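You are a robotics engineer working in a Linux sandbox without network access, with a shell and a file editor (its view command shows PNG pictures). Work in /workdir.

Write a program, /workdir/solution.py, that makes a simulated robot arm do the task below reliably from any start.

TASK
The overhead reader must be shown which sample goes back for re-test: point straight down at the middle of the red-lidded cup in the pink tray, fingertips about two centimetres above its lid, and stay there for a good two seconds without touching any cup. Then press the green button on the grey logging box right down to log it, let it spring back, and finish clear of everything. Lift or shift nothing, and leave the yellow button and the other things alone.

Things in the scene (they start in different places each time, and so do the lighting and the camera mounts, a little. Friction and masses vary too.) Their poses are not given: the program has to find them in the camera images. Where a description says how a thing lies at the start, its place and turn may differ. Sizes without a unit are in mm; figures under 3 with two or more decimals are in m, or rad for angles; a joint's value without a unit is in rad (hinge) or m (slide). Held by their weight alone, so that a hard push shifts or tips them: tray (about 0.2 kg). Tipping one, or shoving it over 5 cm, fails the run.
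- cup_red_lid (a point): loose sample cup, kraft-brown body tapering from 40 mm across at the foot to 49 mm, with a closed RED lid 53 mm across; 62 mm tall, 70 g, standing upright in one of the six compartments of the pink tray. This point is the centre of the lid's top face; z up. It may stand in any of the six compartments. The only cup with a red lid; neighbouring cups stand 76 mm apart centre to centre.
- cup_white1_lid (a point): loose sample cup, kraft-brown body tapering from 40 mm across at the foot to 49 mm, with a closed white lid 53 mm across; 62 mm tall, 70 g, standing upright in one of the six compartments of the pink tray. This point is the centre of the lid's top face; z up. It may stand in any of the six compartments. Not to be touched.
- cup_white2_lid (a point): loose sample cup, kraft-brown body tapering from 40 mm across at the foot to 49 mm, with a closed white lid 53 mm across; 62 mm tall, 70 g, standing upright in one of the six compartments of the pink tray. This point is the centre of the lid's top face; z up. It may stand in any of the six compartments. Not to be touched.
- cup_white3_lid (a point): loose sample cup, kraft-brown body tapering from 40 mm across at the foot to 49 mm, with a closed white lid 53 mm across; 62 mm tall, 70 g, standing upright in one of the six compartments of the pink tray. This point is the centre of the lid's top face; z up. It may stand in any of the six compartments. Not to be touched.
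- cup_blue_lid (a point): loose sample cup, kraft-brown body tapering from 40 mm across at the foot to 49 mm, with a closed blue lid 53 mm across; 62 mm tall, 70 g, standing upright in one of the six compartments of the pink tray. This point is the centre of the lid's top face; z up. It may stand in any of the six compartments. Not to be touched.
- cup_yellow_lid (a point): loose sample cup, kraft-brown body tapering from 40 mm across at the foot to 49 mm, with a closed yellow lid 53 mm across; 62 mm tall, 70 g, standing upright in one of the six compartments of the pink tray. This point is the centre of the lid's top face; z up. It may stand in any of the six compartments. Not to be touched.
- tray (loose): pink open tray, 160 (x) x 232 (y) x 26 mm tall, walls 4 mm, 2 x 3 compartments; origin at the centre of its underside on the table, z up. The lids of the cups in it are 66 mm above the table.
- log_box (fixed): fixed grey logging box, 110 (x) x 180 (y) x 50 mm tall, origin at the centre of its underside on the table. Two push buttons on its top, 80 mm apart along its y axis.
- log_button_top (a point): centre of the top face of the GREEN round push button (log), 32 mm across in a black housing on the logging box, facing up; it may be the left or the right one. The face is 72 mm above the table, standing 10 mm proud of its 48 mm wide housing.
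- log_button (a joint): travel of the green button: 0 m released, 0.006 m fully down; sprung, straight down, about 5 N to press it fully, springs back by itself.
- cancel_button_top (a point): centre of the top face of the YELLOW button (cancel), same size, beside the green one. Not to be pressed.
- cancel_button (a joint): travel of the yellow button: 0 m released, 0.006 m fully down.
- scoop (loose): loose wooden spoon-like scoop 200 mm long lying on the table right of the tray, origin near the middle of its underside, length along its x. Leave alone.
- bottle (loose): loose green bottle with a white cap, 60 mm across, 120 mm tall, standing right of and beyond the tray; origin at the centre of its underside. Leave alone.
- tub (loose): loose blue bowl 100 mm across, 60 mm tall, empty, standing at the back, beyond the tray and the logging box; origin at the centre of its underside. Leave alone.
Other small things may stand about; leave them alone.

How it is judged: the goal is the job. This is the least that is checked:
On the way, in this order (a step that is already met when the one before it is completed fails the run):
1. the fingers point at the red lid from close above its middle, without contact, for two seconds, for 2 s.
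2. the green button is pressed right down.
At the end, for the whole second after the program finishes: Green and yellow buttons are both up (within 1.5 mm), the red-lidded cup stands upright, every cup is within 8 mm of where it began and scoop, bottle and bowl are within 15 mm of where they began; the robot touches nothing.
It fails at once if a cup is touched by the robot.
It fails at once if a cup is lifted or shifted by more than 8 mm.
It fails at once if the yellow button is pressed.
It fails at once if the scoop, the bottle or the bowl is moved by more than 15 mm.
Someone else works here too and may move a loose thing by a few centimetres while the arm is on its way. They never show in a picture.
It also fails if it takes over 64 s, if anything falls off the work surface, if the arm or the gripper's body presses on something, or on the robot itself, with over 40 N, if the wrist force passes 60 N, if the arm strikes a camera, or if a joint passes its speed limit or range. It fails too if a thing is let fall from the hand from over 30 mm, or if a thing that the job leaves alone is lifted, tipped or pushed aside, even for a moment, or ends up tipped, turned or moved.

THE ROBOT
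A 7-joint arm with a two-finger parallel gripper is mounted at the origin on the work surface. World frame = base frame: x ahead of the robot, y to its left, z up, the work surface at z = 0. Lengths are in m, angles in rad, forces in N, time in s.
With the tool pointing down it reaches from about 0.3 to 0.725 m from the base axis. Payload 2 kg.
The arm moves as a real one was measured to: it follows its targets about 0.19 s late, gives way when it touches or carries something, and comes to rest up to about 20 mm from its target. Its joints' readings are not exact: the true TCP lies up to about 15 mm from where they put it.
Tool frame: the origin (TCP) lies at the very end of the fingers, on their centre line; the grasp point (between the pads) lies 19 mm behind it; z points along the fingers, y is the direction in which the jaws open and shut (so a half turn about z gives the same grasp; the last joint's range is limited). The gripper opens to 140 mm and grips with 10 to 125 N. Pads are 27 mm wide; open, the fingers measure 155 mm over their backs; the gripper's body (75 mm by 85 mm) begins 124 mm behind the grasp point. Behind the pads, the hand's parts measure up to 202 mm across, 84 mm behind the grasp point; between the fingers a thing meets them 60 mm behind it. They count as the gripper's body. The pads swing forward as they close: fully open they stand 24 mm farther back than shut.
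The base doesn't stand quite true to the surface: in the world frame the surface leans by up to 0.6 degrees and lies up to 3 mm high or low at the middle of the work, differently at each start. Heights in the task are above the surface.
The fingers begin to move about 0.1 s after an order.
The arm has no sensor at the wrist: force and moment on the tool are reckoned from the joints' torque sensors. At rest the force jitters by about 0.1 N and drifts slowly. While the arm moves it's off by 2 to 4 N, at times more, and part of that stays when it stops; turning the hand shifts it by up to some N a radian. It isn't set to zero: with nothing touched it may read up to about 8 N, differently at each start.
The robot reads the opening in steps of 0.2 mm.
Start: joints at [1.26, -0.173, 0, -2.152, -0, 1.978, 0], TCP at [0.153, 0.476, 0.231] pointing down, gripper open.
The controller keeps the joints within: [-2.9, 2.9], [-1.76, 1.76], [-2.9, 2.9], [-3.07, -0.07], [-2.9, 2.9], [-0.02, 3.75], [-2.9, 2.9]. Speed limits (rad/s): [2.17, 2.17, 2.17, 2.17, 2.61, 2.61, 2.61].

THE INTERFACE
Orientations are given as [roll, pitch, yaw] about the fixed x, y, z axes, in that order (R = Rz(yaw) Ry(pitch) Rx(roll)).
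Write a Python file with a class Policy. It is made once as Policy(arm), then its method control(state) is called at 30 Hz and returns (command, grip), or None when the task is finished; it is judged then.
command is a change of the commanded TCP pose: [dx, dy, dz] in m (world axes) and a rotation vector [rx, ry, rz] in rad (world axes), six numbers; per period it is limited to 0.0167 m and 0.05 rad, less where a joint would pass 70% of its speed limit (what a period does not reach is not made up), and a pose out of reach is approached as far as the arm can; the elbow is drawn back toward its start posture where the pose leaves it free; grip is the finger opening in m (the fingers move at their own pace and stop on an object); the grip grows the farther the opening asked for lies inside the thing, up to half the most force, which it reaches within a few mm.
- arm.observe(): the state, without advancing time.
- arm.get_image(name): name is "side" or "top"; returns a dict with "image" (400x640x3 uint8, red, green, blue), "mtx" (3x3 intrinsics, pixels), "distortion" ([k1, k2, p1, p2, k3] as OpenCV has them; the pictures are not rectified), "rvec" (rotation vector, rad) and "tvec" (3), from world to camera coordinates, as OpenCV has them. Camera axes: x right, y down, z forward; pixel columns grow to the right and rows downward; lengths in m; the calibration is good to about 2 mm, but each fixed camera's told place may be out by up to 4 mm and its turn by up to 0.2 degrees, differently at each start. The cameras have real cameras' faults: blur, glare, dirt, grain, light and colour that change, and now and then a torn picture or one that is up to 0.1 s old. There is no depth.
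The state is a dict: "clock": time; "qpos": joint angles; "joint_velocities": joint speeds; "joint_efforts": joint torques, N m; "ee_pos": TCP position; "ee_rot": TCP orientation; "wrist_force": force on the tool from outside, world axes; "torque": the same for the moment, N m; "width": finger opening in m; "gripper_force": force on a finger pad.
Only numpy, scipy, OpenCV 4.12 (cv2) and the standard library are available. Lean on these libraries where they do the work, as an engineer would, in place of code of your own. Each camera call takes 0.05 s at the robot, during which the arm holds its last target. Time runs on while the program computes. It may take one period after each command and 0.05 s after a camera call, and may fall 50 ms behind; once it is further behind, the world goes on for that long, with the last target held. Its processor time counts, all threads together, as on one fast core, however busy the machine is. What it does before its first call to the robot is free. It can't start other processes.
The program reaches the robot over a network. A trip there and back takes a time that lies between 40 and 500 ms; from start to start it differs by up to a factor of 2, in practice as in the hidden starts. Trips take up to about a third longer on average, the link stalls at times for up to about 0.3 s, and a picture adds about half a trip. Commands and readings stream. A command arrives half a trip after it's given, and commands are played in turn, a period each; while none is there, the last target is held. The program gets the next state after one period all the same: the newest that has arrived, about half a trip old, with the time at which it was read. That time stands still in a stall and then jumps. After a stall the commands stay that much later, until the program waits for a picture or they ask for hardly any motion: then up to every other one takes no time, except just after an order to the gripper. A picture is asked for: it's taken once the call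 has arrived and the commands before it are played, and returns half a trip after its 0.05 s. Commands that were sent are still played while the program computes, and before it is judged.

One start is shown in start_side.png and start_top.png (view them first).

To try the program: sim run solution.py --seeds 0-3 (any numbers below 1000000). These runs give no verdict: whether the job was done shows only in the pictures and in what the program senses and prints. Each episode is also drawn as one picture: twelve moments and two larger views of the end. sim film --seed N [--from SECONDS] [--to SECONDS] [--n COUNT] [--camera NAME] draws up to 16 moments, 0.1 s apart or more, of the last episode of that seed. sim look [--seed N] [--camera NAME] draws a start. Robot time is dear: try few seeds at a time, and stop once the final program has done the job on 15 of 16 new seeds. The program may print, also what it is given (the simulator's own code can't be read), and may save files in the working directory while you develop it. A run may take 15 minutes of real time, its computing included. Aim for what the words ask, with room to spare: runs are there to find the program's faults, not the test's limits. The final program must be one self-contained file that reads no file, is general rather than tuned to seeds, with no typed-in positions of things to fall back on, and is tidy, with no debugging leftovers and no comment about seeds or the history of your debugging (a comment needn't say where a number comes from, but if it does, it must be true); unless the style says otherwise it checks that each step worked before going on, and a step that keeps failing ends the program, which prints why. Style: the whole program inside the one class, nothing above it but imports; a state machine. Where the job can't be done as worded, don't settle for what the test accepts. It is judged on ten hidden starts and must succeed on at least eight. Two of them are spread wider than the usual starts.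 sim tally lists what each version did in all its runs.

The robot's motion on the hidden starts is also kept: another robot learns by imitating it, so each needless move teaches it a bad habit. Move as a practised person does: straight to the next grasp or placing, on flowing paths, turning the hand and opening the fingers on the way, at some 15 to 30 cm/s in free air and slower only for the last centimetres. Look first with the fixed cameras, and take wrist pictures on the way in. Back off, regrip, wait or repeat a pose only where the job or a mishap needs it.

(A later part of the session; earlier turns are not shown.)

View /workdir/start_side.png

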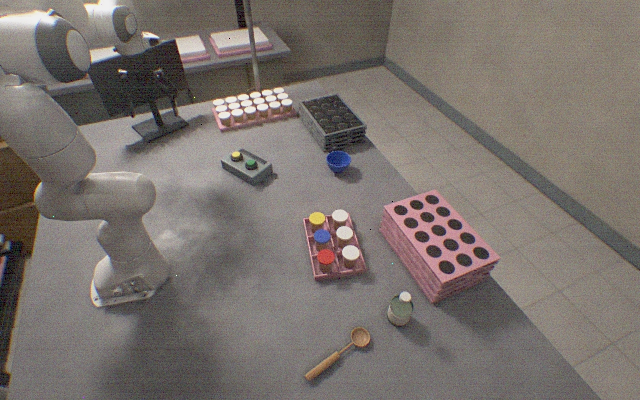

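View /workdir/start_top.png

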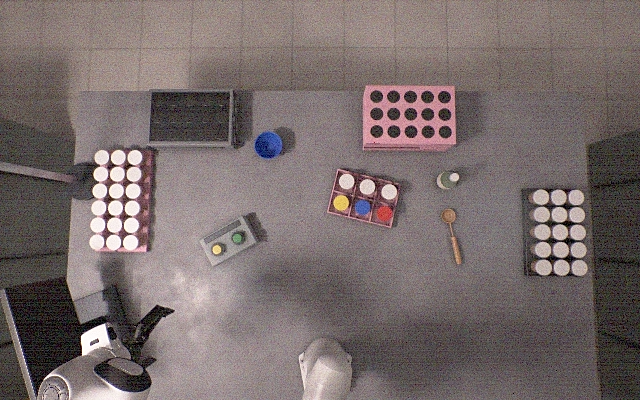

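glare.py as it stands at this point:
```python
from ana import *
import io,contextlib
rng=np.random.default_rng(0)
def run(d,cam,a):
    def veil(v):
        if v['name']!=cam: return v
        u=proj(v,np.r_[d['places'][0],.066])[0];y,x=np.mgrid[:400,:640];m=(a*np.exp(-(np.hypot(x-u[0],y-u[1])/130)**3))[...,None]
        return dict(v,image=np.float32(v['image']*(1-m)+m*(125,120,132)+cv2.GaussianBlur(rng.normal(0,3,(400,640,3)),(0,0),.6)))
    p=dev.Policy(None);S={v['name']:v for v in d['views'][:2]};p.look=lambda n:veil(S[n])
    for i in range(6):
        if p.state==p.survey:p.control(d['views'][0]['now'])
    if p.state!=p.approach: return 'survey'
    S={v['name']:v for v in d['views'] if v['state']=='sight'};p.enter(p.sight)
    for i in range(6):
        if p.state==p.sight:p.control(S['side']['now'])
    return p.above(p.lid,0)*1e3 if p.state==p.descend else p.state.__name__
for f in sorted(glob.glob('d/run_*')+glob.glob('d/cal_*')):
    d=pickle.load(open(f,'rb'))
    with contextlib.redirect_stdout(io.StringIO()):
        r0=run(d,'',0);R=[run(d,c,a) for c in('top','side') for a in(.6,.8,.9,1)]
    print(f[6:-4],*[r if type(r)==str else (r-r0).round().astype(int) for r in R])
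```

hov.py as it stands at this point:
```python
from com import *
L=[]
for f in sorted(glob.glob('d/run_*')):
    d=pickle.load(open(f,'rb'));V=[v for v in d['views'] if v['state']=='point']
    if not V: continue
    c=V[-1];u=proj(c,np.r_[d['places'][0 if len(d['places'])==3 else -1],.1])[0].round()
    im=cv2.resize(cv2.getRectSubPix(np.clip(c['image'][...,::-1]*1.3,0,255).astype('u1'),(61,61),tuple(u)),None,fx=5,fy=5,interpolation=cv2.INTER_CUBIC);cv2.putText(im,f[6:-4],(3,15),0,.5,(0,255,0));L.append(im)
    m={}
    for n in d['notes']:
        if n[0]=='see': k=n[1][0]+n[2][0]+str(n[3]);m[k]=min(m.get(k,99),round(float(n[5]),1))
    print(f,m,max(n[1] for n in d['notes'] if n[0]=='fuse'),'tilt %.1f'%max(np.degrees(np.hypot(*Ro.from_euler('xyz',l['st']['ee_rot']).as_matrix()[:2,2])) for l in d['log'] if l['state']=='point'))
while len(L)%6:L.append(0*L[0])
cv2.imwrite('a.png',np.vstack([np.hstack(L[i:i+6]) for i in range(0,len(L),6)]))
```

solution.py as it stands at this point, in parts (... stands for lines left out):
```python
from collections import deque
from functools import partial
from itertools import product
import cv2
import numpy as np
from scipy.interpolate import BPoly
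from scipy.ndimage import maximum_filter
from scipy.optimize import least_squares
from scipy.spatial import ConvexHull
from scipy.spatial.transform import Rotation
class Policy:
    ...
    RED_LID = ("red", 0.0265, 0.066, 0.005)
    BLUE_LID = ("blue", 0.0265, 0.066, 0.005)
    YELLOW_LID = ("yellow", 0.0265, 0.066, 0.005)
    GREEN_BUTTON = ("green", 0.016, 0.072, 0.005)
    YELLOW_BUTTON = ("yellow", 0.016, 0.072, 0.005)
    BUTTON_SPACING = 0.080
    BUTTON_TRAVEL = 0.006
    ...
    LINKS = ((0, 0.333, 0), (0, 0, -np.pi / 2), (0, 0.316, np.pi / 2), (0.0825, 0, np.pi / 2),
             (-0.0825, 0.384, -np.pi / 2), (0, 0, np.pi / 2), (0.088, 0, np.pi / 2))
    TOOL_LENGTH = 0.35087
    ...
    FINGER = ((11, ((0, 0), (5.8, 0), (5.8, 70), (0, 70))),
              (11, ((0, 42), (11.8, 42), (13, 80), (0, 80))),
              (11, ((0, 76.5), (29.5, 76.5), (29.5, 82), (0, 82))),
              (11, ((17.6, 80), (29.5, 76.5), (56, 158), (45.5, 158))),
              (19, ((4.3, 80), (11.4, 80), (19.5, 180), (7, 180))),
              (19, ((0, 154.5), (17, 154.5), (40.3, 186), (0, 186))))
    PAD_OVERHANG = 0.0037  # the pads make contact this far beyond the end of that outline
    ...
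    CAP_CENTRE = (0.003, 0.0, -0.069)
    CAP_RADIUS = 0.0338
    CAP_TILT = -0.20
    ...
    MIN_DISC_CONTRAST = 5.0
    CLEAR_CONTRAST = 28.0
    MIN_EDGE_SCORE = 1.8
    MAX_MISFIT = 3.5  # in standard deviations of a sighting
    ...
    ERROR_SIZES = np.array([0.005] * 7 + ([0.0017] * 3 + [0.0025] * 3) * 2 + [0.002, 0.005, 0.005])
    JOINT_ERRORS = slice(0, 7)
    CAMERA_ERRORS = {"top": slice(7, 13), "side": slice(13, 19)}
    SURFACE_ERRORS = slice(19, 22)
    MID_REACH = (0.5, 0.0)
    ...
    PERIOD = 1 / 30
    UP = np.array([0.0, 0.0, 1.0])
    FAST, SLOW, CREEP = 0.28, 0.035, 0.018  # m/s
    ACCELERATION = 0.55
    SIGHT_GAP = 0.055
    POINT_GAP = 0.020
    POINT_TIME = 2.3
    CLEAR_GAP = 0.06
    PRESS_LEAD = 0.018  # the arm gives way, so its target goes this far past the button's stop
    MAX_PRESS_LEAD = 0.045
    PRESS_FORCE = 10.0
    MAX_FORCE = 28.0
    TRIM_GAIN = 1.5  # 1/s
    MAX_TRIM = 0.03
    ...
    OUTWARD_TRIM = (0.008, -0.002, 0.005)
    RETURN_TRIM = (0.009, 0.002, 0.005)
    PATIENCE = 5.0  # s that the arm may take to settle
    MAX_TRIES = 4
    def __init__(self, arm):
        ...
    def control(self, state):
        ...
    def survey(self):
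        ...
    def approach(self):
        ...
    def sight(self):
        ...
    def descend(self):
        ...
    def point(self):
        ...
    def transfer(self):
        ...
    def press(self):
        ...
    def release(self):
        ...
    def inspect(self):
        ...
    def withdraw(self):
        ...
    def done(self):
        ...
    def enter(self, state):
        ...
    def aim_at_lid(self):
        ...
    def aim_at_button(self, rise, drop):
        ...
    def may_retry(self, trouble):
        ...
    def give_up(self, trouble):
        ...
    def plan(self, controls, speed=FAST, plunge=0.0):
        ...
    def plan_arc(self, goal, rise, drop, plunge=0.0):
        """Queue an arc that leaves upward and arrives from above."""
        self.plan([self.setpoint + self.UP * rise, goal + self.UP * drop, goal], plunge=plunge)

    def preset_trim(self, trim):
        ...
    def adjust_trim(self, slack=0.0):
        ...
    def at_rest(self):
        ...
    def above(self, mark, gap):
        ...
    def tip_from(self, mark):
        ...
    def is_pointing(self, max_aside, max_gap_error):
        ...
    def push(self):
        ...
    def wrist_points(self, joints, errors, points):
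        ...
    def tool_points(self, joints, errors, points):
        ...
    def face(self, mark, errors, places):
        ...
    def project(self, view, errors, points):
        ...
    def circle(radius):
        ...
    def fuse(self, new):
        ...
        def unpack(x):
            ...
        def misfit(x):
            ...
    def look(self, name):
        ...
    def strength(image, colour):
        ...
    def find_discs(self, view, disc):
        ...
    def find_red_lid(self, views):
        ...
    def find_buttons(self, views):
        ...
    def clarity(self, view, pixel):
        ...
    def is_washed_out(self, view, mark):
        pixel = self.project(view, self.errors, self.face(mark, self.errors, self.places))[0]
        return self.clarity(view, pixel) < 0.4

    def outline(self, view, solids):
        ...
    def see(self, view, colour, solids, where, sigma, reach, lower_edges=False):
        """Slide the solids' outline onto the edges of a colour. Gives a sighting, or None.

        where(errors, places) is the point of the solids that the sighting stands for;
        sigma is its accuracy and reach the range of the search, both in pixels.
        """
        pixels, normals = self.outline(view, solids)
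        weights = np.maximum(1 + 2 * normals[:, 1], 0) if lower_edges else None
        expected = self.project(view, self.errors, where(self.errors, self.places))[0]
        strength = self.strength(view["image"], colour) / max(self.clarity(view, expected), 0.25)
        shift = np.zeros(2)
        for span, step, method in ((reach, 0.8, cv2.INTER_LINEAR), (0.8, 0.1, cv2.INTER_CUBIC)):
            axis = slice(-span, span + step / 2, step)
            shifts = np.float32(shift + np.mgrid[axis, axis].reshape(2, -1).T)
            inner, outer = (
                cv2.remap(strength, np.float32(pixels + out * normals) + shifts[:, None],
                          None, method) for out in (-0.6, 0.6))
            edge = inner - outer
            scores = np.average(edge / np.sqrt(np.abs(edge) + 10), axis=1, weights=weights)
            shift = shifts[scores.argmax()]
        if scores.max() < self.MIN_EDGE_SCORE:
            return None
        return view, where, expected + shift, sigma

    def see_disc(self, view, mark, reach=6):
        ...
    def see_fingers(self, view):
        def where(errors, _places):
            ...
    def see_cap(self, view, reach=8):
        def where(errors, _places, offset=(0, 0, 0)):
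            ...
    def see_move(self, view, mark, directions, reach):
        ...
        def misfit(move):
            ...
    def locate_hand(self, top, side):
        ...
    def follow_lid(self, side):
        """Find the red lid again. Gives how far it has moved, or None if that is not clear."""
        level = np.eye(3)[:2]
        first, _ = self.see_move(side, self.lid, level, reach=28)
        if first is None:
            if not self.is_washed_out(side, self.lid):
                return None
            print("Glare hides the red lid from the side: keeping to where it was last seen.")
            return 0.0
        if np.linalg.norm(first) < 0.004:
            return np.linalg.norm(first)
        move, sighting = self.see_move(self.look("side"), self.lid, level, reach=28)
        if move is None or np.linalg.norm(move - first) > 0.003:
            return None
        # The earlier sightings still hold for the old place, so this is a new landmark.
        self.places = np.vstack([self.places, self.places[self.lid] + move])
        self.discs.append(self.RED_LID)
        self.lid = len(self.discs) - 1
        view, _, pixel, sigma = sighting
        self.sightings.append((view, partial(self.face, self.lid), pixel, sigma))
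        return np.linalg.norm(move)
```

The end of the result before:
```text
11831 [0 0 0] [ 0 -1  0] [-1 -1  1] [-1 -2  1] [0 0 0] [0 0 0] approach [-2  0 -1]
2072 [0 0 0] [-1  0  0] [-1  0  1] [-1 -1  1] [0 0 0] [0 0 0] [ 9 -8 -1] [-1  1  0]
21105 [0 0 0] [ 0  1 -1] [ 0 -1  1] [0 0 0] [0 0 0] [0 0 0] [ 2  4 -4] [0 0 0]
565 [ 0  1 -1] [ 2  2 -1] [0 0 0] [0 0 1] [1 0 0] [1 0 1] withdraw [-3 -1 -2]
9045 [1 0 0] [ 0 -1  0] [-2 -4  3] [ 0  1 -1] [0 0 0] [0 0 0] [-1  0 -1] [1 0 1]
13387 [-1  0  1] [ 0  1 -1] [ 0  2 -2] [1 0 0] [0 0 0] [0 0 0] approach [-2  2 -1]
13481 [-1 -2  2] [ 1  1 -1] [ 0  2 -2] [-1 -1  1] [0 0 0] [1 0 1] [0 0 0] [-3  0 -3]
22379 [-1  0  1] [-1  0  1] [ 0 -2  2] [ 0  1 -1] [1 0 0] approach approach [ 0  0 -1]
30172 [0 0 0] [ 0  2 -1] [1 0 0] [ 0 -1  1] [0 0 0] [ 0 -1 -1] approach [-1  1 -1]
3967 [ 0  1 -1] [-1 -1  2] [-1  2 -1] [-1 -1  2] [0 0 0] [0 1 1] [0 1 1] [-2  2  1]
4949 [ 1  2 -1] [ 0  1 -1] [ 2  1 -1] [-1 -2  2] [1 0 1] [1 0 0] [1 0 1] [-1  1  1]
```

```bash
cd /workdir; python3 - <<'E'
s=open('solution.py').read()
i=s.index("        if first is None:\n");j=s.index("        move, sighting = self.see_move(self.look")
s=s[:i]+'''        if first is not None and np.linalg.norm(first) < 0.004:
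            return np.linalg.norm(first)
        if self.is_washed_out(side, self.lid):
            # Faint edges mislead, so under glare only a whole red disc proves a move.
            moves = [xy - self.places[self.lid] for _, xy in self.find_discs(side, self.RED_LID)]
            if first is None or all(np.linalg.norm(move - first) > 0.012 for move in moves):
                print("Glare hides the red lid from the side: keeping to where it was last seen.")
                return 0.0
        if first is None:
            return None
'''+s[j:]
open('solution.py','w').write(s)
E
sh mkdev.sh; python3 glare.py; sed -n 1,260p solution.py; awk 'length>100' solution.py
```

```text
11831 [0 0 0] [ 0 -1  0] [-1 -1  1] [-1 -2  1] [0 0 0] [0 0 0] [-1  1  0] [-2  0 -1]
2072 [ 0  1 -1] [-1  0  0] [  5   9 -10] [0 0 0] [0 0 0] [0 0 0] [0 0 0] [-2  1 -1]
21105 [0 0 1] [ 1  3 -2] [ 1 -2  1] [0 0 0] [0 1 1] [1 1 1] [0 0 0] [-1  0  0]
565 [1 0 0] [-1 -1  0] [-2  1 -1] [0 0 1] [0 0 0] [0 0 0] [-1  0  0] [-2 -1 -1]
9045 [ 1  1 -1] [ 0  1 -1] [-1 -2  2] [ 0  1 -1] [0 0 0] [0 0 0] [-1  0  0] [1 0 1]
13387 [ 0  1 -2] [0 0 0] [ 1 -2  3] [0 0 0] [0 0 0] [ 0 -1 -1] [2 0 1] [-2  2 -1]
13481 [0 0 0] [ 0  2 -1] [ 0 -1  1] [-1  0  0] [ 0  0 -1] [ 1  0 -1] [ 6 -5 -3] [-3  1 -3]
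22379 [ 1  1 -1] [ 1  1 -1] [ 1  0 -1] [-3 -4  5] [0 0 1] [0 1 1] [-2  1  0] [-1  0 -1]
30172 [0 0 0] [ 1  0 -1] [0 0 0] [ 0 -1  1] [0 0 0] [-1  1  1] [-1 -1 -2] [-1  1 -1]
3967 [ 1 -1  0] [0 0 0] [-2 -2  2] [-1 -1  2] [-1  0  0] [0 1 1] [-1  1  1] [-1  2  1]
4949 [0 0 0] [ 0 -1  1] [ 3  4 -4] [-1 -2  2] [0 1 1] [0 0 1] [0 0 1] [-2  1  1]
from collections import deque
from functools import partial
from itertools import product

import cv2
import numpy as np
from scipy.interpolate import BPoly
from scipy.ndimage import maximum_filter
from scipy.optimize import least_squares
from scipy.spatial import ConvexHull
from scipy.spatial.transform import Rotation


class Policy:
    """Point at the red lid for two seconds, then press the green button.

    States: survey -> approach -> sight -> descend -> point -> transfer -> press -> release
    -> inspect -> done. A step that keeps failing leads to withdraw, which ends the program.

    The joint readings are too rough for a 20 mm gap, so the hand is measured in the same
    pictures as the lid. One least-squares fit over all sightings gives the places of the
    things and the errors of the joints, the cameras and the surface.
    """

    # Scene. Discs: colour, radius, height of the face, depth of the coloured rim (m).
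    RED_LID = ("red", 0.0265, 0.066, 0.005)
    BLUE_LID = ("blue", 0.0265, 0.066, 0.005)
    YELLOW_LID = ("yellow", 0.0265, 0.066, 0.005)
    GREEN_BUTTON = ("green", 0.016, 0.072, 0.005)
    YELLOW_BUTTON = ("yellow", 0.016, 0.072, 0.005)
    BUTTON_SPACING = 0.080
    BUTTON_TRAVEL = 0.006

    # Robot. Modified Denavit-Hartenberg rows (a, d, alpha), and last joint to TCP.
    LINKS = ((0, 0.333, 0), (0, 0, -np.pi / 2), (0, 0.316, np.pi / 2), (0.0825, 0, np.pi / 2),
             (-0.0825, 0.384, -np.pi / 2), (0, 0, np.pi / 2), (0.088, 0, np.pi / 2))
    TOOL_LENGTH = 0.35087
    # One shut finger as prisms, in mm: half thickness, corners (sideways, behind the TCP).
    FINGER = ((11, ((0, 0), (5.8, 0), (5.8, 70), (0, 70))),
              (11, ((0, 42), (11.8, 42), (13, 80), (0, 80))),
              (11, ((0, 76.5), (29.5, 76.5), (29.5, 82), (0, 82))),
              (11, ((17.6, 80), (29.5, 76.5), (56, 158), (45.5, 158))),
              (19, ((4.3, 80), (11.4, 80), (19.5, 180), (7, 180))),
              (19, ((0, 154.5), (17, 154.5), (40.3, 186), (0, 186))))
    PAD_OVERHANG = 0.0037  # the pads make contact this far beyond the end of that outline
    # The dark round cap on top of the wrist, in the last joint's frame at angle zero.
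    CAP_CENTRE = (0.003, 0.0, -0.069)
    CAP_RADIUS = 0.0338
    CAP_TILT = -0.20

    # Vision.
    MIN_DISC_CONTRAST = 5.0
    CLEAR_CONTRAST = 28.0
    MIN_EDGE_SCORE = 1.8
    MAX_MISFIT = 3.5  # in standard deviations of a sighting
    # Expected errors: joints; each camera's turn and place; the surface's height and lean.
    ERROR_SIZES = np.array([0.005] * 7 + ([0.0017] * 3 + [0.0025] * 3) * 2 + [0.002, 0.005, 0.005])
    JOINT_ERRORS = slice(0, 7)
    CAMERA_ERRORS = {"top": slice(7, 13), "side": slice(13, 19)}
    SURFACE_ERRORS = slice(19, 22)
    MID_REACH = (0.5, 0.0)

    # Motion.
    PERIOD = 1 / 30
    UP = np.array([0.0, 0.0, 1.0])
    FAST, SLOW, CREEP = 0.28, 0.035, 0.018  # m/s
    ACCELERATION = 0.55
    SIGHT_GAP = 0.055
    POINT_GAP = 0.020
    POINT_TIME = 2.3
    CLEAR_GAP = 0.06
    PRESS_LEAD = 0.018  # the arm gives way, so its target goes this far past the button's stop
    MAX_PRESS_LEAD = 0.045
    PRESS_FORCE = 10.0
    MAX_FORCE = 28.0
    TRIM_GAIN = 1.5  # 1/s
    MAX_TRIM = 0.03
    # How far the arm typically falls short of its target on the way out and on the way back.
    OUTWARD_TRIM = (0.008, -0.002, 0.005)
    RETURN_TRIM = (0.009, 0.002, 0.005)
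    PATIENCE = 5.0  # s that the arm may take to settle
    MAX_TRIES = 4

    def __init__(self, arm):
        cv2.setNumThreads(1)
        self.arm = arm
        self.now = None  # newest robot state
        self.state = self.survey
        self.waited = 0.0  # time in this state since its path ran out
        self.tries = {}

        self.errors = np.zeros(len(self.ERROR_SIZES))
        self.places = np.zeros((0, 2))  # x, y of each landmark
        self.discs = []  # what each landmark is
        self.sightings = []
        self.lid = self.button = None  # landmark numbers

        self.path = deque()
        self.recent = deque(maxlen=24)  # setpoints that the arm may still be following
        self.setpoint = self.sent = None
        self.trim = np.zeros(3)  # added to the setpoint against sag and friction

        self.pointing_since = None
        self.lid_checks = deque()
        self.free_force = deque(maxlen=20)
        self.force = deque(maxlen=5)
        self.lining_up = 0.0  # time spent just above the button to get over its middle
        self.pressed = False

    def control(self, state):
        self.now = state
        self.force.append(state["wrist_force"][2])
        if self.setpoint is None:
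            self.setpoint = self.sent = np.array(state["ee_pos"])
        self.state()
        if self.state == self.done:
            return None
        if self.path:
            self.setpoint = self.path.popleft()
        else:
            self.waited += self.PERIOD
        self.recent.append(self.setpoint)
        step = self.setpoint + self.trim - self.sent
        self.sent = self.sent + step
        # The hand starts pointing down with its flat to the side camera, and stays so, shut.
        return np.r_[step, 0.0, 0.0, 0.0], 0.0

    # ------------------------------------------------------------------ states

    def survey(self):
        """Find the red lid and the buttons, in both cameras unless one stays blind to them."""
        views = self.look("top"), self.look("side")
        lid, buttons = self.find_red_lid(views), self.find_buttons(views)
        if lid is None or buttons is None:
            self.may_retry("the red lid or the buttons are not in sight")
            return
        self.discs = [self.RED_LID, self.GREEN_BUTTON, self.YELLOW_BUTTON]
        self.places = np.array([lid, *buttons])
        self.lid, self.button = 0, 1
        trouble = "the cameras do not confirm the lid and the buttons"
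        needed = 1 if trouble in self.tries else 2
        seen = [[sighting for view in views if (sighting := self.see_disc(view, mark))]
                for mark in range(len(self.discs))]
        if min(map(len, seen)) < needed or not self.fuse(sum(seen, [])):
            self.may_retry(trouble)
            return
        self.preset_trim(self.OUTWARD_TRIM)
        self.plan_arc(self.above(self.lid, self.SIGHT_GAP), rise=0.0, drop=0.08)
        self.enter(self.approach)

    def approach(self):
        """Travel to a safe gap above the lid."""
        if self.at_rest():
            self.enter(self.sight)
        elif self.waited > self.PATIENCE:
            self.give_up("the arm did not come to rest above the red lid")

    def sight(self):
        """Measure where the hand really is, and see whether the lid is still there."""
        if self.now["width"] > 0.003:
            self.give_up("the fingers did not shut")
            return
        top, side = self.look("top"), self.look("side")
        if not self.locate_hand(top, side):
            self.may_retry("the hand cannot be made out above the lid")
            return
        moved = self.follow_lid(side)
        if moved is None:
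            self.may_retry("the red lid is lost from sight")
        elif moved < 0.015:
            self.aim_at_lid()
        elif self.may_retry("the red lid keeps moving"):
            self.plan([self.above(self.lid, self.SIGHT_GAP)])
            self.enter(self.approach)

    def descend(self):
        """Come down to the pointing gap and settle there."""
        self.adjust_trim()
        if not self.path and self.is_pointing(0.004, 0.003):
            self.pointing_since = self.now["clock"]
            self.lid_checks = deque((0.3 * self.POINT_TIME, 0.85 * self.POINT_TIME))
            self.enter(self.point)
        elif self.waited > self.PATIENCE and self.may_retry("the hand does not settle on the lid"):
            self.aim_at_lid()

    def point(self):
        """Hold still, making sure that the lid stays under the fingers."""
        self.adjust_trim(slack=0.001)
        held = self.now["clock"] - self.pointing_since
        if not self.is_pointing(0.007, 0.007):
            if self.may_retry("the lid does not stay under the fingers"):
                self.aim_at_lid()
        elif self.lid_checks:
            if held < self.lid_checks[0]:
                return
            if self.follow_lid(self.look("side")) is None:
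                self.may_retry("the red lid is lost from sight")
            else:
                self.lid_checks.popleft()
        elif held >= self.POINT_TIME:
            self.preset_trim(self.RETURN_TRIM)
            self.aim_at_button(rise=0.09, drop=0.07)

    def transfer(self):
        """Swing over to the button, noting what the force reads while nothing is touched."""
        self.free_force.append(self.force[-1])
        aside, gap = self.tip_from(self.button)
        if aside < 0.08:
            self.adjust_trim()
        if self.push() > self.MAX_FORCE or self.lining_up > self.PATIENCE:
            self.give_up("the hand cannot get over the green button")
        elif self.setpoint[2] < self.above(self.button, 0.008)[2]:
            if aside < (0.006 if self.lining_up < 1.5 else 0.010) and gap < 0.035:
                self.enter(self.press)
            else:
                self.lining_up += self.PERIOD
                self.path.appendleft(self.setpoint)

    def press(self):
        """Push until the force is well above the spring's: the button is then at its stop."""
        stop = self.above(self.button, -self.BUTTON_TRAVEL)
        aside, gap = self.tip_from(self.button)
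        if gap > 0.010:
            self.adjust_trim(slack=np.array([0.001, 0.001, np.inf]))
            self.free_force.append(self.force[-1])
        self.pressed = (self.push() > self.PRESS_FORCE and aside < 0.014
                        and abs(gap + self.BUTTON_TRAVEL) < 0.007)
        if (self.pressed or self.push() > self.MAX_FORCE
                or stop[2] - self.setpoint[2] > self.MAX_PRESS_LEAD):
            self.plan([self.above(self.button, self.CLEAR_GAP)])
            self.enter(self.release)
        elif not self.path:
            self.path.append(self.setpoint - self.UP * self.CREEP * self.PERIOD)

    def release(self):
        """Lift clear, so that the button springs back; press again if it did not go down."""
        if self.path or self.tip_from(self.button)[1] < 0.7 * self.CLEAR_GAP:
            if self.waited > self.PATIENCE:
                self.give_up("the hand did not come clear of the button")
        elif self.pressed:
            self.enter(self.inspect)
        elif self.at_rest() or self.waited > self.PATIENCE:
            if self.may_retry("the green button does not go down to its stop"):
                self.locate_hand(self.look("top"), self.look("side"))
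                self.aim_at_button(rise=0.0, drop=0.0)

    def inspect(self):
        """See that the green button is back up."""
        sunk, _ = self.see_move(self.look("side"), self.button, -self.UP[None], reach=4)
        if sunk is not None and sunk[0] < 0.7 * self.BUTTON_TRAVEL:
            print("Pointed at the red lid and pressed the green button.")
            self.enter(self.done)
        else:
            self.may_retry("the green button is not seen to spring back")

    def withdraw(self):
        """Rise clear after a failure."""
        if not self.path:
            self.enter(self.done)
```

```bash
cd /workdir; python3 - <<'E'
s=open('solution.py').read()
def rep(a,b):
    global s
    assert s.count(a)==1,a
    s=s.replace(a,b)
rep('''        if self.push() > self.MAX_FORCE or self.lining_up''','''        to_go = self.setpoint - self.above(self.button, 0.008)
        if self.push() > self.MAX_FORCE or self.lining_up''')
rep("elif self.setpoint[2] < self.above(self.button, 0.008)[2]:","elif to_go[2] < 0 and np.hypot(*to_go[:2]) < 0.02:")
rep('''        """Queue an arc that leaves upward and arrives from above."""
        self.plan([self.setpoint + self.UP * rise, goal + self.UP * drop, goal], plunge=plunge)
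''','''        """Queue an arc that leaves upward, arrives from above and bows out around the base."""
        nearest = min(np.linspace(self.setpoint, goal, 30) * (1, 1, 0), key=np.linalg.norm)
        bow = nearest * max(self.INNER_REACH / np.linalg.norm(nearest) - 1, 0) * 4 / 3
        self.plan([self.setpoint + self.UP * rise + bow, goal + self.UP * drop + bow, goal],
                  plunge=plunge)
''')
rep("    SIGHT_GAP =","    INNER_REACH = 0.34  # paths keep this far from the base axis\n    SIGHT_GAP =")
rep('''        strength = self.strength(view["image"], colour) / max(self.clarity(view, expected), 0.25)
''','''        clarity = self.clarity(view, expected)
        strength = self.strength(view["image"], colour) / max(clarity, 0.25)
''')
rep("        return view, where, expected + shift, sigma\n","        doubt = self.GLARE_CLARITY / np.clip(clarity, 0.1, self.GLARE_CLARITY)\n        return view, where, expected + shift, np.multiply(sigma, doubt)\n")
rep("pixel) < 0.4","pixel) < self.GLARE_CLARITY")
rep("    MIN_EDGE_SCORE =","    GLARE_CLARITY = 0.4\n    MIN_EDGE_SCORE =")
open('solution.py','w').write(s)
E
sh mkdev.sh; python3 glare.py; mkdir -p old; mv d/run_* old; sim run dev.py --seeds 100-107 | grep -v drawn
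```

```text
11831 [1 0 0] [ 0 -1  0] [-1 -1  1] [-1 -2  1] [1 0 0] [0 0 0] [-1  0  0] [-2  0  0]
2072 [ 0  1 -1] [-1  0  0] [ 2  3 -3] [0 0 0] [0 0 0] [0 0 0] [0 0 0] [-2  1 -1]
21105 [0 0 1] [ 1  2 -1] [ 0 -1  1] [0 0 0] [0 1 1] [0 1 1] [0 0 0] [0 0 0]
565 [1 0 0] [ 0 -1  0] [ 0  1 -1] [0 0 1] [ 0 -1  0] [-1 -1 -1] [-1 -1  0] [-1 -1  0]
9045 [ 1  1 -1] [ 0  1 -1] [-1 -1  1] [ 0  1 -1] [0 0 0] [0 0 0] [0 0 0] [1 0 1]
13387 [ 0  1 -1] [0 0 0] [ 0 -1  1] [0 0 0] [0 0 0] [ 0  0 -1] [0 1 0] [-2  2 -1]
13481 [0 0 0] [ 0  2 -2] [ 0  1 -1] [-1  0  0] [ 0  0 -1] [ 0  0 -1] [ 0 -2 -3] [-3  1 -3]
22379 [ 1  1 -1] [ 0  1 -1] [ 0  1 -1] [-1  0  1] [0 0 1] [0 0 1] [0 0 0] [-1  0 -1]
30172 [0 0 0] [0 0 0] [0 0 0] [ 0 -1  1] [0 0 0] [-1  1  1] [-1  0 -1] [-1  1 -1]
3967 [ 1 -1  0] [0 0 1] [-1 -1  2] [-1 -1  2] [-1  0  0] [0 1 1] [0 2 1] [-1  2  2]
4949 [0 0 0] [-1 -1  1] [0 0 0] [-1 -2  2] [0 1 1] [0 1 1] [0 0 1] [-2  1  1]
seed 100: ran (15.44 s, 0.18 s of it while the program computed)
  peaks (forces smoothed over 0.04 s; joint_speed as a share of its limit): {'wrist_N': 15.47, 'joint_speed': 0.33}
  printed:
    Pointed at the red lid and pressed the green button.
    11309 approach 0.5 sight 4.3 (lid 0.5) descend 5.0 point 6.1 (lid 0.8) (lid 0.5) transfer 8.5 press 11.5 release 12.7 inspect 13.7 (sunk -2.0) done 14.1
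    point [ 1.8 -0.8 17.6] [ 2.5  0.3 22.2] lowest 17.6
    press [ 5.6  0.2 -6.4] 15.3 N tcp err [-1.2 -2.1 -0.7] places [ 578.4 -120.5  353.8  367.3]
seed 101: ran (16.41 s, 0.19 s of it while the program computed)
  peaks (forces smoothed over 0.04 s; joint_speed as a share of its limit): {'wrist_N': 16.15, 'joint_speed': 0.31}
  printed:
    Pointed at the red lid and pressed the green button.
    7032 approach 0.5 sight 4.0 (lid 0.5) descend 4.6 point 6.6 (lid 0.5) (lid 0.5) transfer 9.1 press 11.9 release 13.3 inspect 14.5 (sunk 0.9) done 15.1
    point [-0.1 -0.8 20.9] [ 1.1  0.3 22.9] lowest 20.9
    press [ 3.7  2.8 -7.4] 14.6 N tcp err [-0.6  1.3  2. ] places [ 456.2 -159.5  387.7  299.1]
seed 102: ran (16.41 s, 0.19 s of it while the program computed)
  peaks (forces smoothed over 0.04 s; joint_speed as a share of its limit): {'wrist_N': 17.57, 'joint_speed': 0.36}
  printed:
    Pointed at the red lid and pressed the green button.
    2554 approach 0.6 sight 4.5 (lid 0.3) descend 5.3 point 6.7 (lid 0.3) (lid 0.5) transfer 9.1 press 12.0 release 13.3 inspect 14.4 (sunk -0.0) done 15.0
    point [ 2.  -1.7 19.2] [ 3.6  1.6 22.7] lowest 19.1
    press [ 2.6  0.2 -2.9] 17.8 N tcp err [-0.2  1.7  2.5] places [ 477.9 -227.3  593.3  230.2]
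seed 103: ran (16.27 s, 0.17 s of it while the program computed)
  peaks (forces smoothed over 0.04 s; joint_speed as a share of its limit): {'wrist_N': 14.33, 'joint_speed': 0.35}
  printed:
    Pointed at the red lid and pressed the green button.
    3030 approach 0.7 sight 4.9 (lid 0.4) descend 5.9 point 7.1 (lid 0.9) (lid 0.9) transfer 9.6 press 12.0 release 13.3 inspect 14.4 (sunk -0.1) done 14.9
    point [ 0.8 -0.  18.1] [ 2.3  1.6 22.7] lowest 18.1
    press [-0.1 -3.2 -7.3] 13.9 N tcp err [-3.7  3.9  1. ] places [ 609.  -182.6  482.2  151.6]
seed 104: ran (15.78 s, 0.25 s of it while the program computed)
  peaks (forces smoothed over 0.04 s; joint_speed as a share of its limit): {'wrist_N': 14.66, 'joint_speed': 0.33}
  printed:
    Pointed at the red lid and pressed the green button.
    16184 approach 0.7 sight 4.4 (lid 0.5) descend 5.2 point 6.4 (lid 0.5) (lid 0.5) transfer 8.8 press 11.6 release 12.8 inspect 13.9 (sunk 0.5) done 14.3
    point [-1.  -1.  18.8] [ 1.7  2.5 22.8] lowest 18.7
    press [ 3.2 -2.6 -3.6] 14.6 N tcp err [-3.1  0.7  0.8] places [ 565.1 -125.3  578.3  338.1]
seed 105: ran (15.24 s, 0.25 s of it while the program computed)
  peaks (forces smoothed over 0.04 s; joint_speed as a share of its limit): {'wrist_N': 19.38, 'joint_speed': 0.31}
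  printed:
    Pointed at the red lid and pressed the green button.
    9552 approach 0.5 sight 4.2 (lid 1.9) descend 4.9 point 6.0 (lid 1.5) (lid 1.5) transfer 8.3 press 10.5 release 12.2 inspect 13.4 (sunk -1.5) done 13.8
    point [ 1.8 -1.2 18.6] [ 3.9  0.3 22.9] lowest 18.6
    press [ 0.8 -1.6 -3.9] 16.4 N tcp err [-3.2  3.2 -0.9] places [611.  -64.4 580.9 185. ]
seed 106: ran (15.62 s, 0.17 s of it while the program computed)
  peaks (forces smoothed over 0.04 s; joint_speed as a share of its limit): {'wrist_N': 15.94, 'joint_speed': 0.34}
  printed:
    Pointed at the red lid and pressed the green button.
    18122 approach 0.5 sight 4.7 (lid 0.0) descend 5.4 point 6.5 (lid 0.3) (lid 0.0) transfer 8.8 press 11.6 release 12.8 inspect 13.8 (sunk 0.0) done 14.2
    point [ 1.9 -2.3 18.4] [ 3.6  0.1 22.9] lowest 18.4
    press [ 5.  -0.1 -5.7] 15.6 N tcp err [-1.  -0.5  0. ] places [ 583.  -177.3  516.7  282.9]
seed 107: ran (16.95 s, 0.17 s of it while the program computed)
  peaks (forces smoothed over 0.04 s; joint_speed as a share of its limit): {'wrist_N': 14.41, 'joint_speed': 0.37}
  printed:
    Pointed at the red lid and pressed the green button.
    19492 approach 0.7 sight 5.2 (lid 0.7) descend 6.2 point 7.3 (lid 0.9) (lid 0.9) transfer 9.8 press 12.6 release 14.0 inspect 15.1 (sunk 0.4) done 15.5
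    point [-1.9  1.3 17.5] [-1.4  2.6 22.8] lowest 17.5
    press [ 1.2 -0.6 -7.8] 14.5 N tcp err [-1.2  1.2 -0.4] places [ 631.3 -272.3  490.3  208.5]
8 run
```

```bash
cd /workdir; python3 hov.py; sim run solution.py --seeds 108-115; sim tally; python3 - <<'E'
import cv2,glob,numpy as np
L=[]
for s in range(108,116):
    im=cv2.imread(sorted(glob.glob('pics/film_*_%d.png'%s))[-1])
    c=lambda k:cv2.resize(im[k//4*225+40:k//4*225+210,k%4*300+70:k%4*300+250],None,fx=1.7,fy=1.7,interpolation=cv2.INTER_CUBIC)
    L.append(np.hstack([c(0),c(5),c(11)]))
cv2.imwrite('b.png',np.vstack([np.hstack(L[i:i+2]) for i in range(0,8,2)]))
E
sim film --seed 108 --from 10.5 --to 14 --n 8
```

View /workdir/a.png

View /workdir/b.png

```text
d/run_11309.pkl {'tr1': 5.5, 'sr1': 4.3, 'tg1': 2.8, 'sg1': 3.4, 'ty1': 4.0, 'sy1': 4.6, 'sd12': 6.1, 'td1': 8.0, 'sd1': 7.5} 1.3 tilt 1.3
d/run_16184.pkl {'tr1': 4.0, 'sr1': 4.4, 'tg1': 4.2, 'sg1': 4.6, 'ty1': 6.1, 'sy1': 6.6, 'sd12': 4.4, 'td1': 7.6, 'sd1': 5.9} 1.9 tilt 1.3
d/run_18122.pkl {'tr1': 4.1, 'sr1': 3.1, 'tg1': 3.8, 'sg1': 2.3, 'ty1': 4.9, 'sy1': 4.9, 'sd12': 5.1, 'td1': 7.6, 'sd1': 7.2} 1.0 tilt 1.4
d/run_19492.pkl {'tr1': 3.7, 'sr1': 3.7, 'tg1': 4.0, 'sg1': 3.3, 'ty1': 5.0, 'sy1': 4.7, 'sd12': 4.4, 'td1': 8.2, 'sd1': 7.5} 1.8 tilt 1.2
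d/run_2554.pkl {'tr1': 3.7, 'sr1': 3.8, 'tg1': 4.0, 'sg1': 4.9, 'ty1': 5.7, 'sy1': 5.3, 'sd12': 5.4, 'td1': 8.0, 'sd1': 5.9} 1.3 tilt 1.5
d/run_3030.pkl {'tr1': 4.1, 'sr1': 4.2, 'tg1': 3.9, 'sg1': 4.4, 'ty1': 4.3, 'sy1': 6.2, 'sd12': 5.9, 'td1': 7.1, 'sd1': 7.4} 2.4 tilt 1.3
d/run_7032.pkl {'tr1': 4.8, 'sr1': 4.2, 'tg1': 3.9, 'sg1': 4.8, 'ty1': 5.5, 'sy1': 7.2, 'sd12': 4.9, 'td1': 7.5, 'sd1': 8.7} 1.2 tilt 1.5
d/run_9552.pkl {'tr1': 4.5, 'sr1': 3.1, 'tg1': 3.6, 'sg1': 3.8, 'ty1': 4.6, 'sy1': 4.3, 'sd12': 4.1, 'td1': 7.7, 'sd1': 5.7} 1.5 tilt 1.3
seed 108: ran (15.66 s, 0.18 s of it while the program computed)
  peaks (forces smoothed over 0.04 s; joint_speed as a share of its limit): {'wrist_N': 14.51, 'joint_speed': 0.31}
  printed:
    Pointed at the red lid and pressed the green button.
seed 109: ran (16.83 s, 0.17 s of it while the program computed)
  peaks (forces smoothed over 0.04 s; joint_speed as a share of its limit): {'wrist_N': 15.42, 'joint_speed': 0.29}
  printed:
    Pointed at the red lid and pressed the green button.
seed 110: ran (15.63 s, 0.17 s of it while the program computed)
  peaks (forces smoothed over 0.04 s; joint_speed as a share of its limit): {'wrist_N': 16.03, 'joint_speed': 0.31}
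  printed:
    Pointed at the red lid and pressed the green button.
seed 111: ran (15.46 s, 0.18 s of it while the program computed)
  peaks (forces smoothed over 0.04 s; joint_speed as a share of its limit): {'wrist_N': 14.08, 'joint_speed': 0.36}
  printed:
    Pointed at the red lid and pressed the green button.
seed 112: ran (14.05 s, 0.17 s of it while the program computed)
  peaks (forces smoothed over 0.04 s; joint_speed as a share of its limit): {'wrist_N': 13.16, 'joint_speed': 0.27}
  printed:
    Pointed at the red lid and pressed the green button.
seed 113: ran (15.62 s, 0.17 s of it while the program computed)
  peaks (forces smoothed over 0.04 s; joint_speed as a share of its limit): {'wrist_N': 16.6, 'joint_speed': 0.27}
  printed:
    Pointed at the red lid and pressed the green button.
seed 114: ran (15.61 s, 0.17 s of it while the program computed)
  peaks (forces smoothed over 0.04 s; joint_speed as a share of its limit): {'wrist_N': 15.18, 'joint_speed': 0.26}
  printed:
    Pointed at the red lid and pressed the green button.
seed 115: ran (14.69 s, 0.18 s of it while the program computed)
  peaks (forces smoothed over 0.04 s; joint_speed as a share of its limit): {'wrist_N': 13.41, 'joint_speed': 0.3}
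  printed:
    Pointed at the red lid and pressed the green button.
seed 108 drawn, picture: /workdir/pics/film_42_108.png
seed 109 drawn, picture: /workdir/pics/film_42_109.png
seed 110 drawn, picture: /workdir/pics/film_42_110.png
seed 111 drawn, picture: /workdir/pics/film_42_111.png
seed 112 drawn, picture: /workdir/pics/film_42_112.png
seed 113 drawn, picture: /workdir/pics/film_42_113.png
seed 114 drawn, picture: /workdir/pics/film_42_114.png
seed 115 drawn, picture: /workdir/pics/film_42_115.png
8 run
version 1, grab.py: 6 runs, on seeds 0-5; peak wrist force 0 N, highest fall 0 mm, largest shift of a thing to be left alone 0 mm
version 2, probe.py: 2 runs, on seeds 0-1; peak wrist force 2 N, highest fall 0 mm, largest shift of a thing to be left alone 0 mm
version 3, dev.py: 4 runs, on seeds 2-5; peak wrist force 19 N, highest fall 0 mm, largest shift of a thing to be left alone 0 mm
version 4, cal.py: 5 runs, on seeds 0-4; peak wrist force 15 N, highest fall 0 mm, largest shift of a thing to be left alone 0 mm
version 5, dev.py: 6 runs, on seeds 10-15; peak wrist force 18 N, highest fall 0 mm, largest shift of a thing to be left alone 0 mm
version 6, mv.py: 3 runs, on seeds 10,13-14; peak wrist force 18 N, highest fall 0 mm, largest shift of a thing to be left alone 0 mm
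version 7, dev.py: 8 runs, on seeds 100-107; peak wrist force 19 N, highest fall 0 mm, largest shift of a thing to be left alone 0 mm
version 8, solution.py as it stands: 8 runs, on seeds 108-115; peak wrist force 17 N, highest fall 0 mm, largest shift of a thing to be left alone 0 mm
picture: /workdir/pics/part_0_108.png
```

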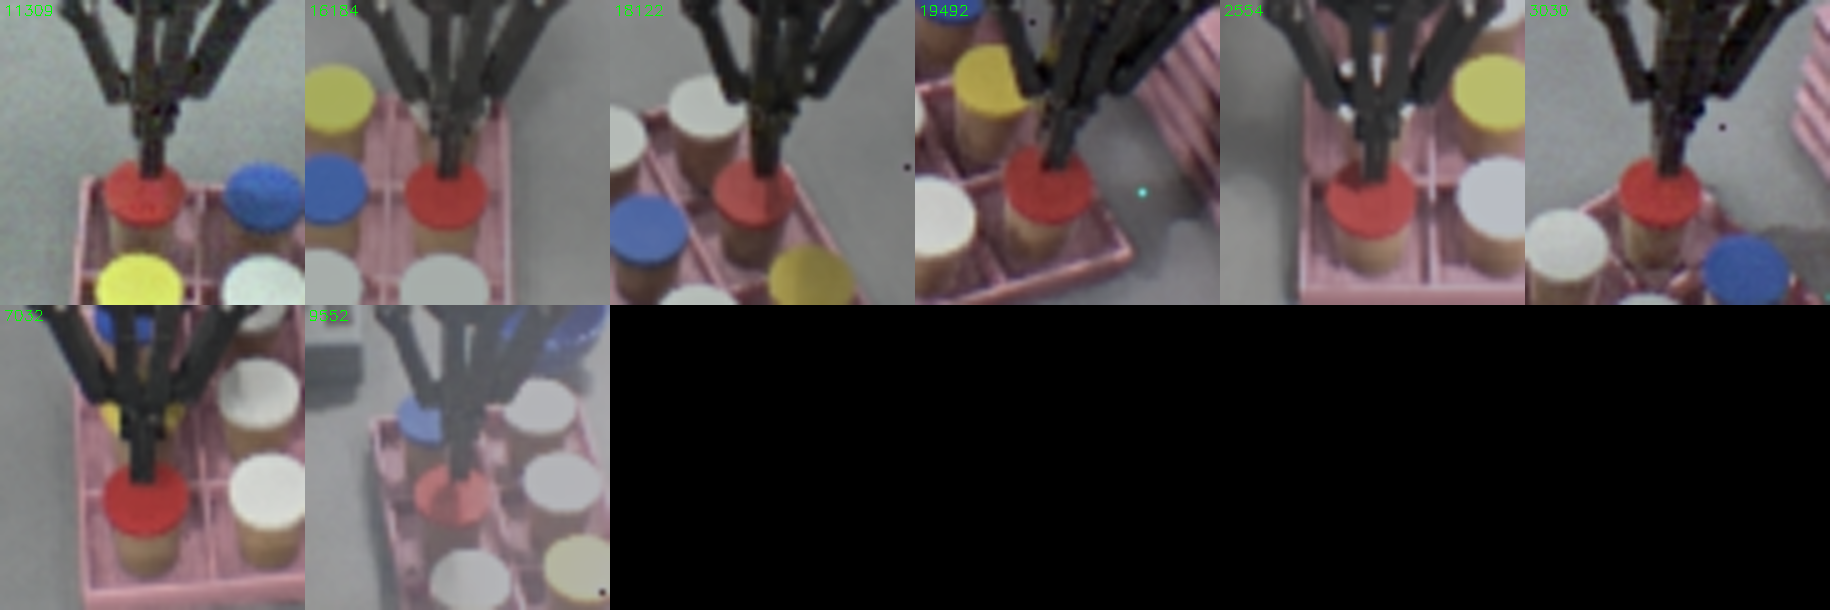

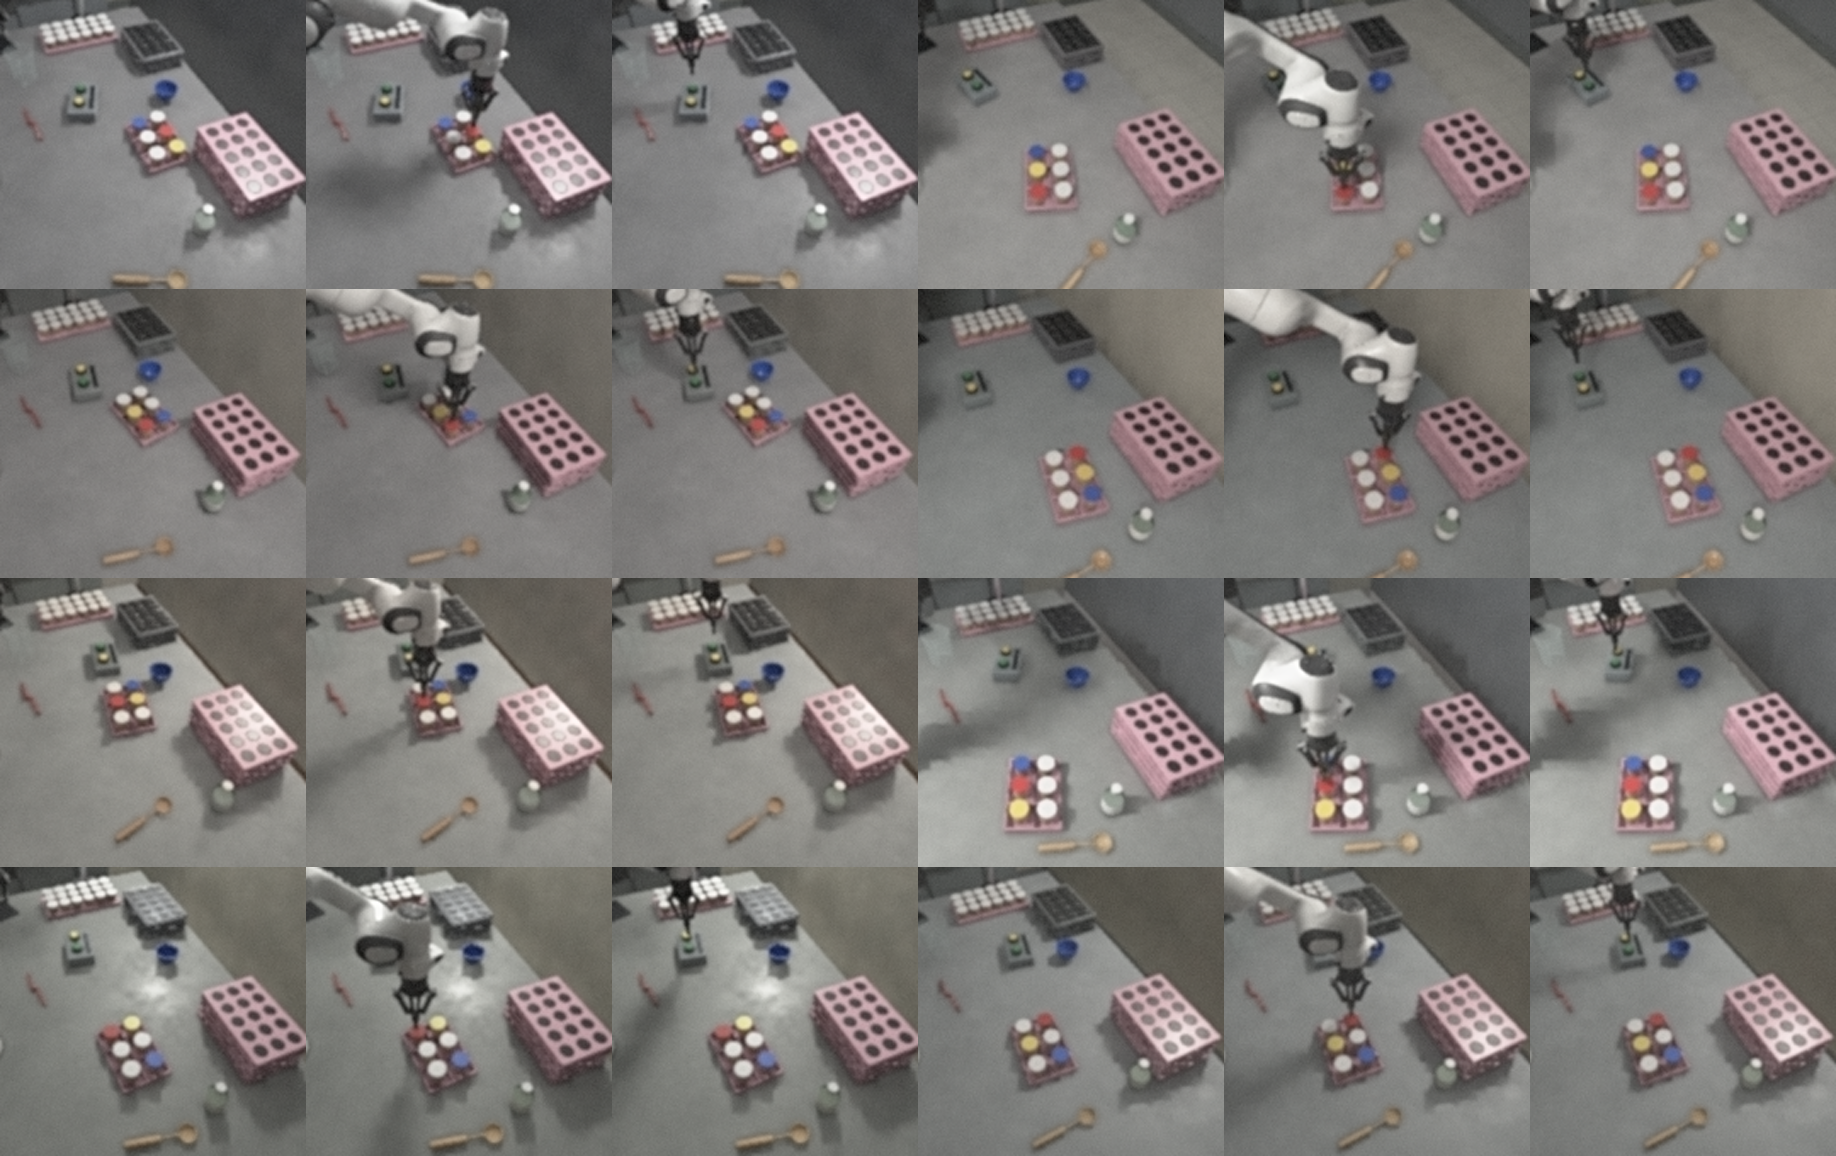

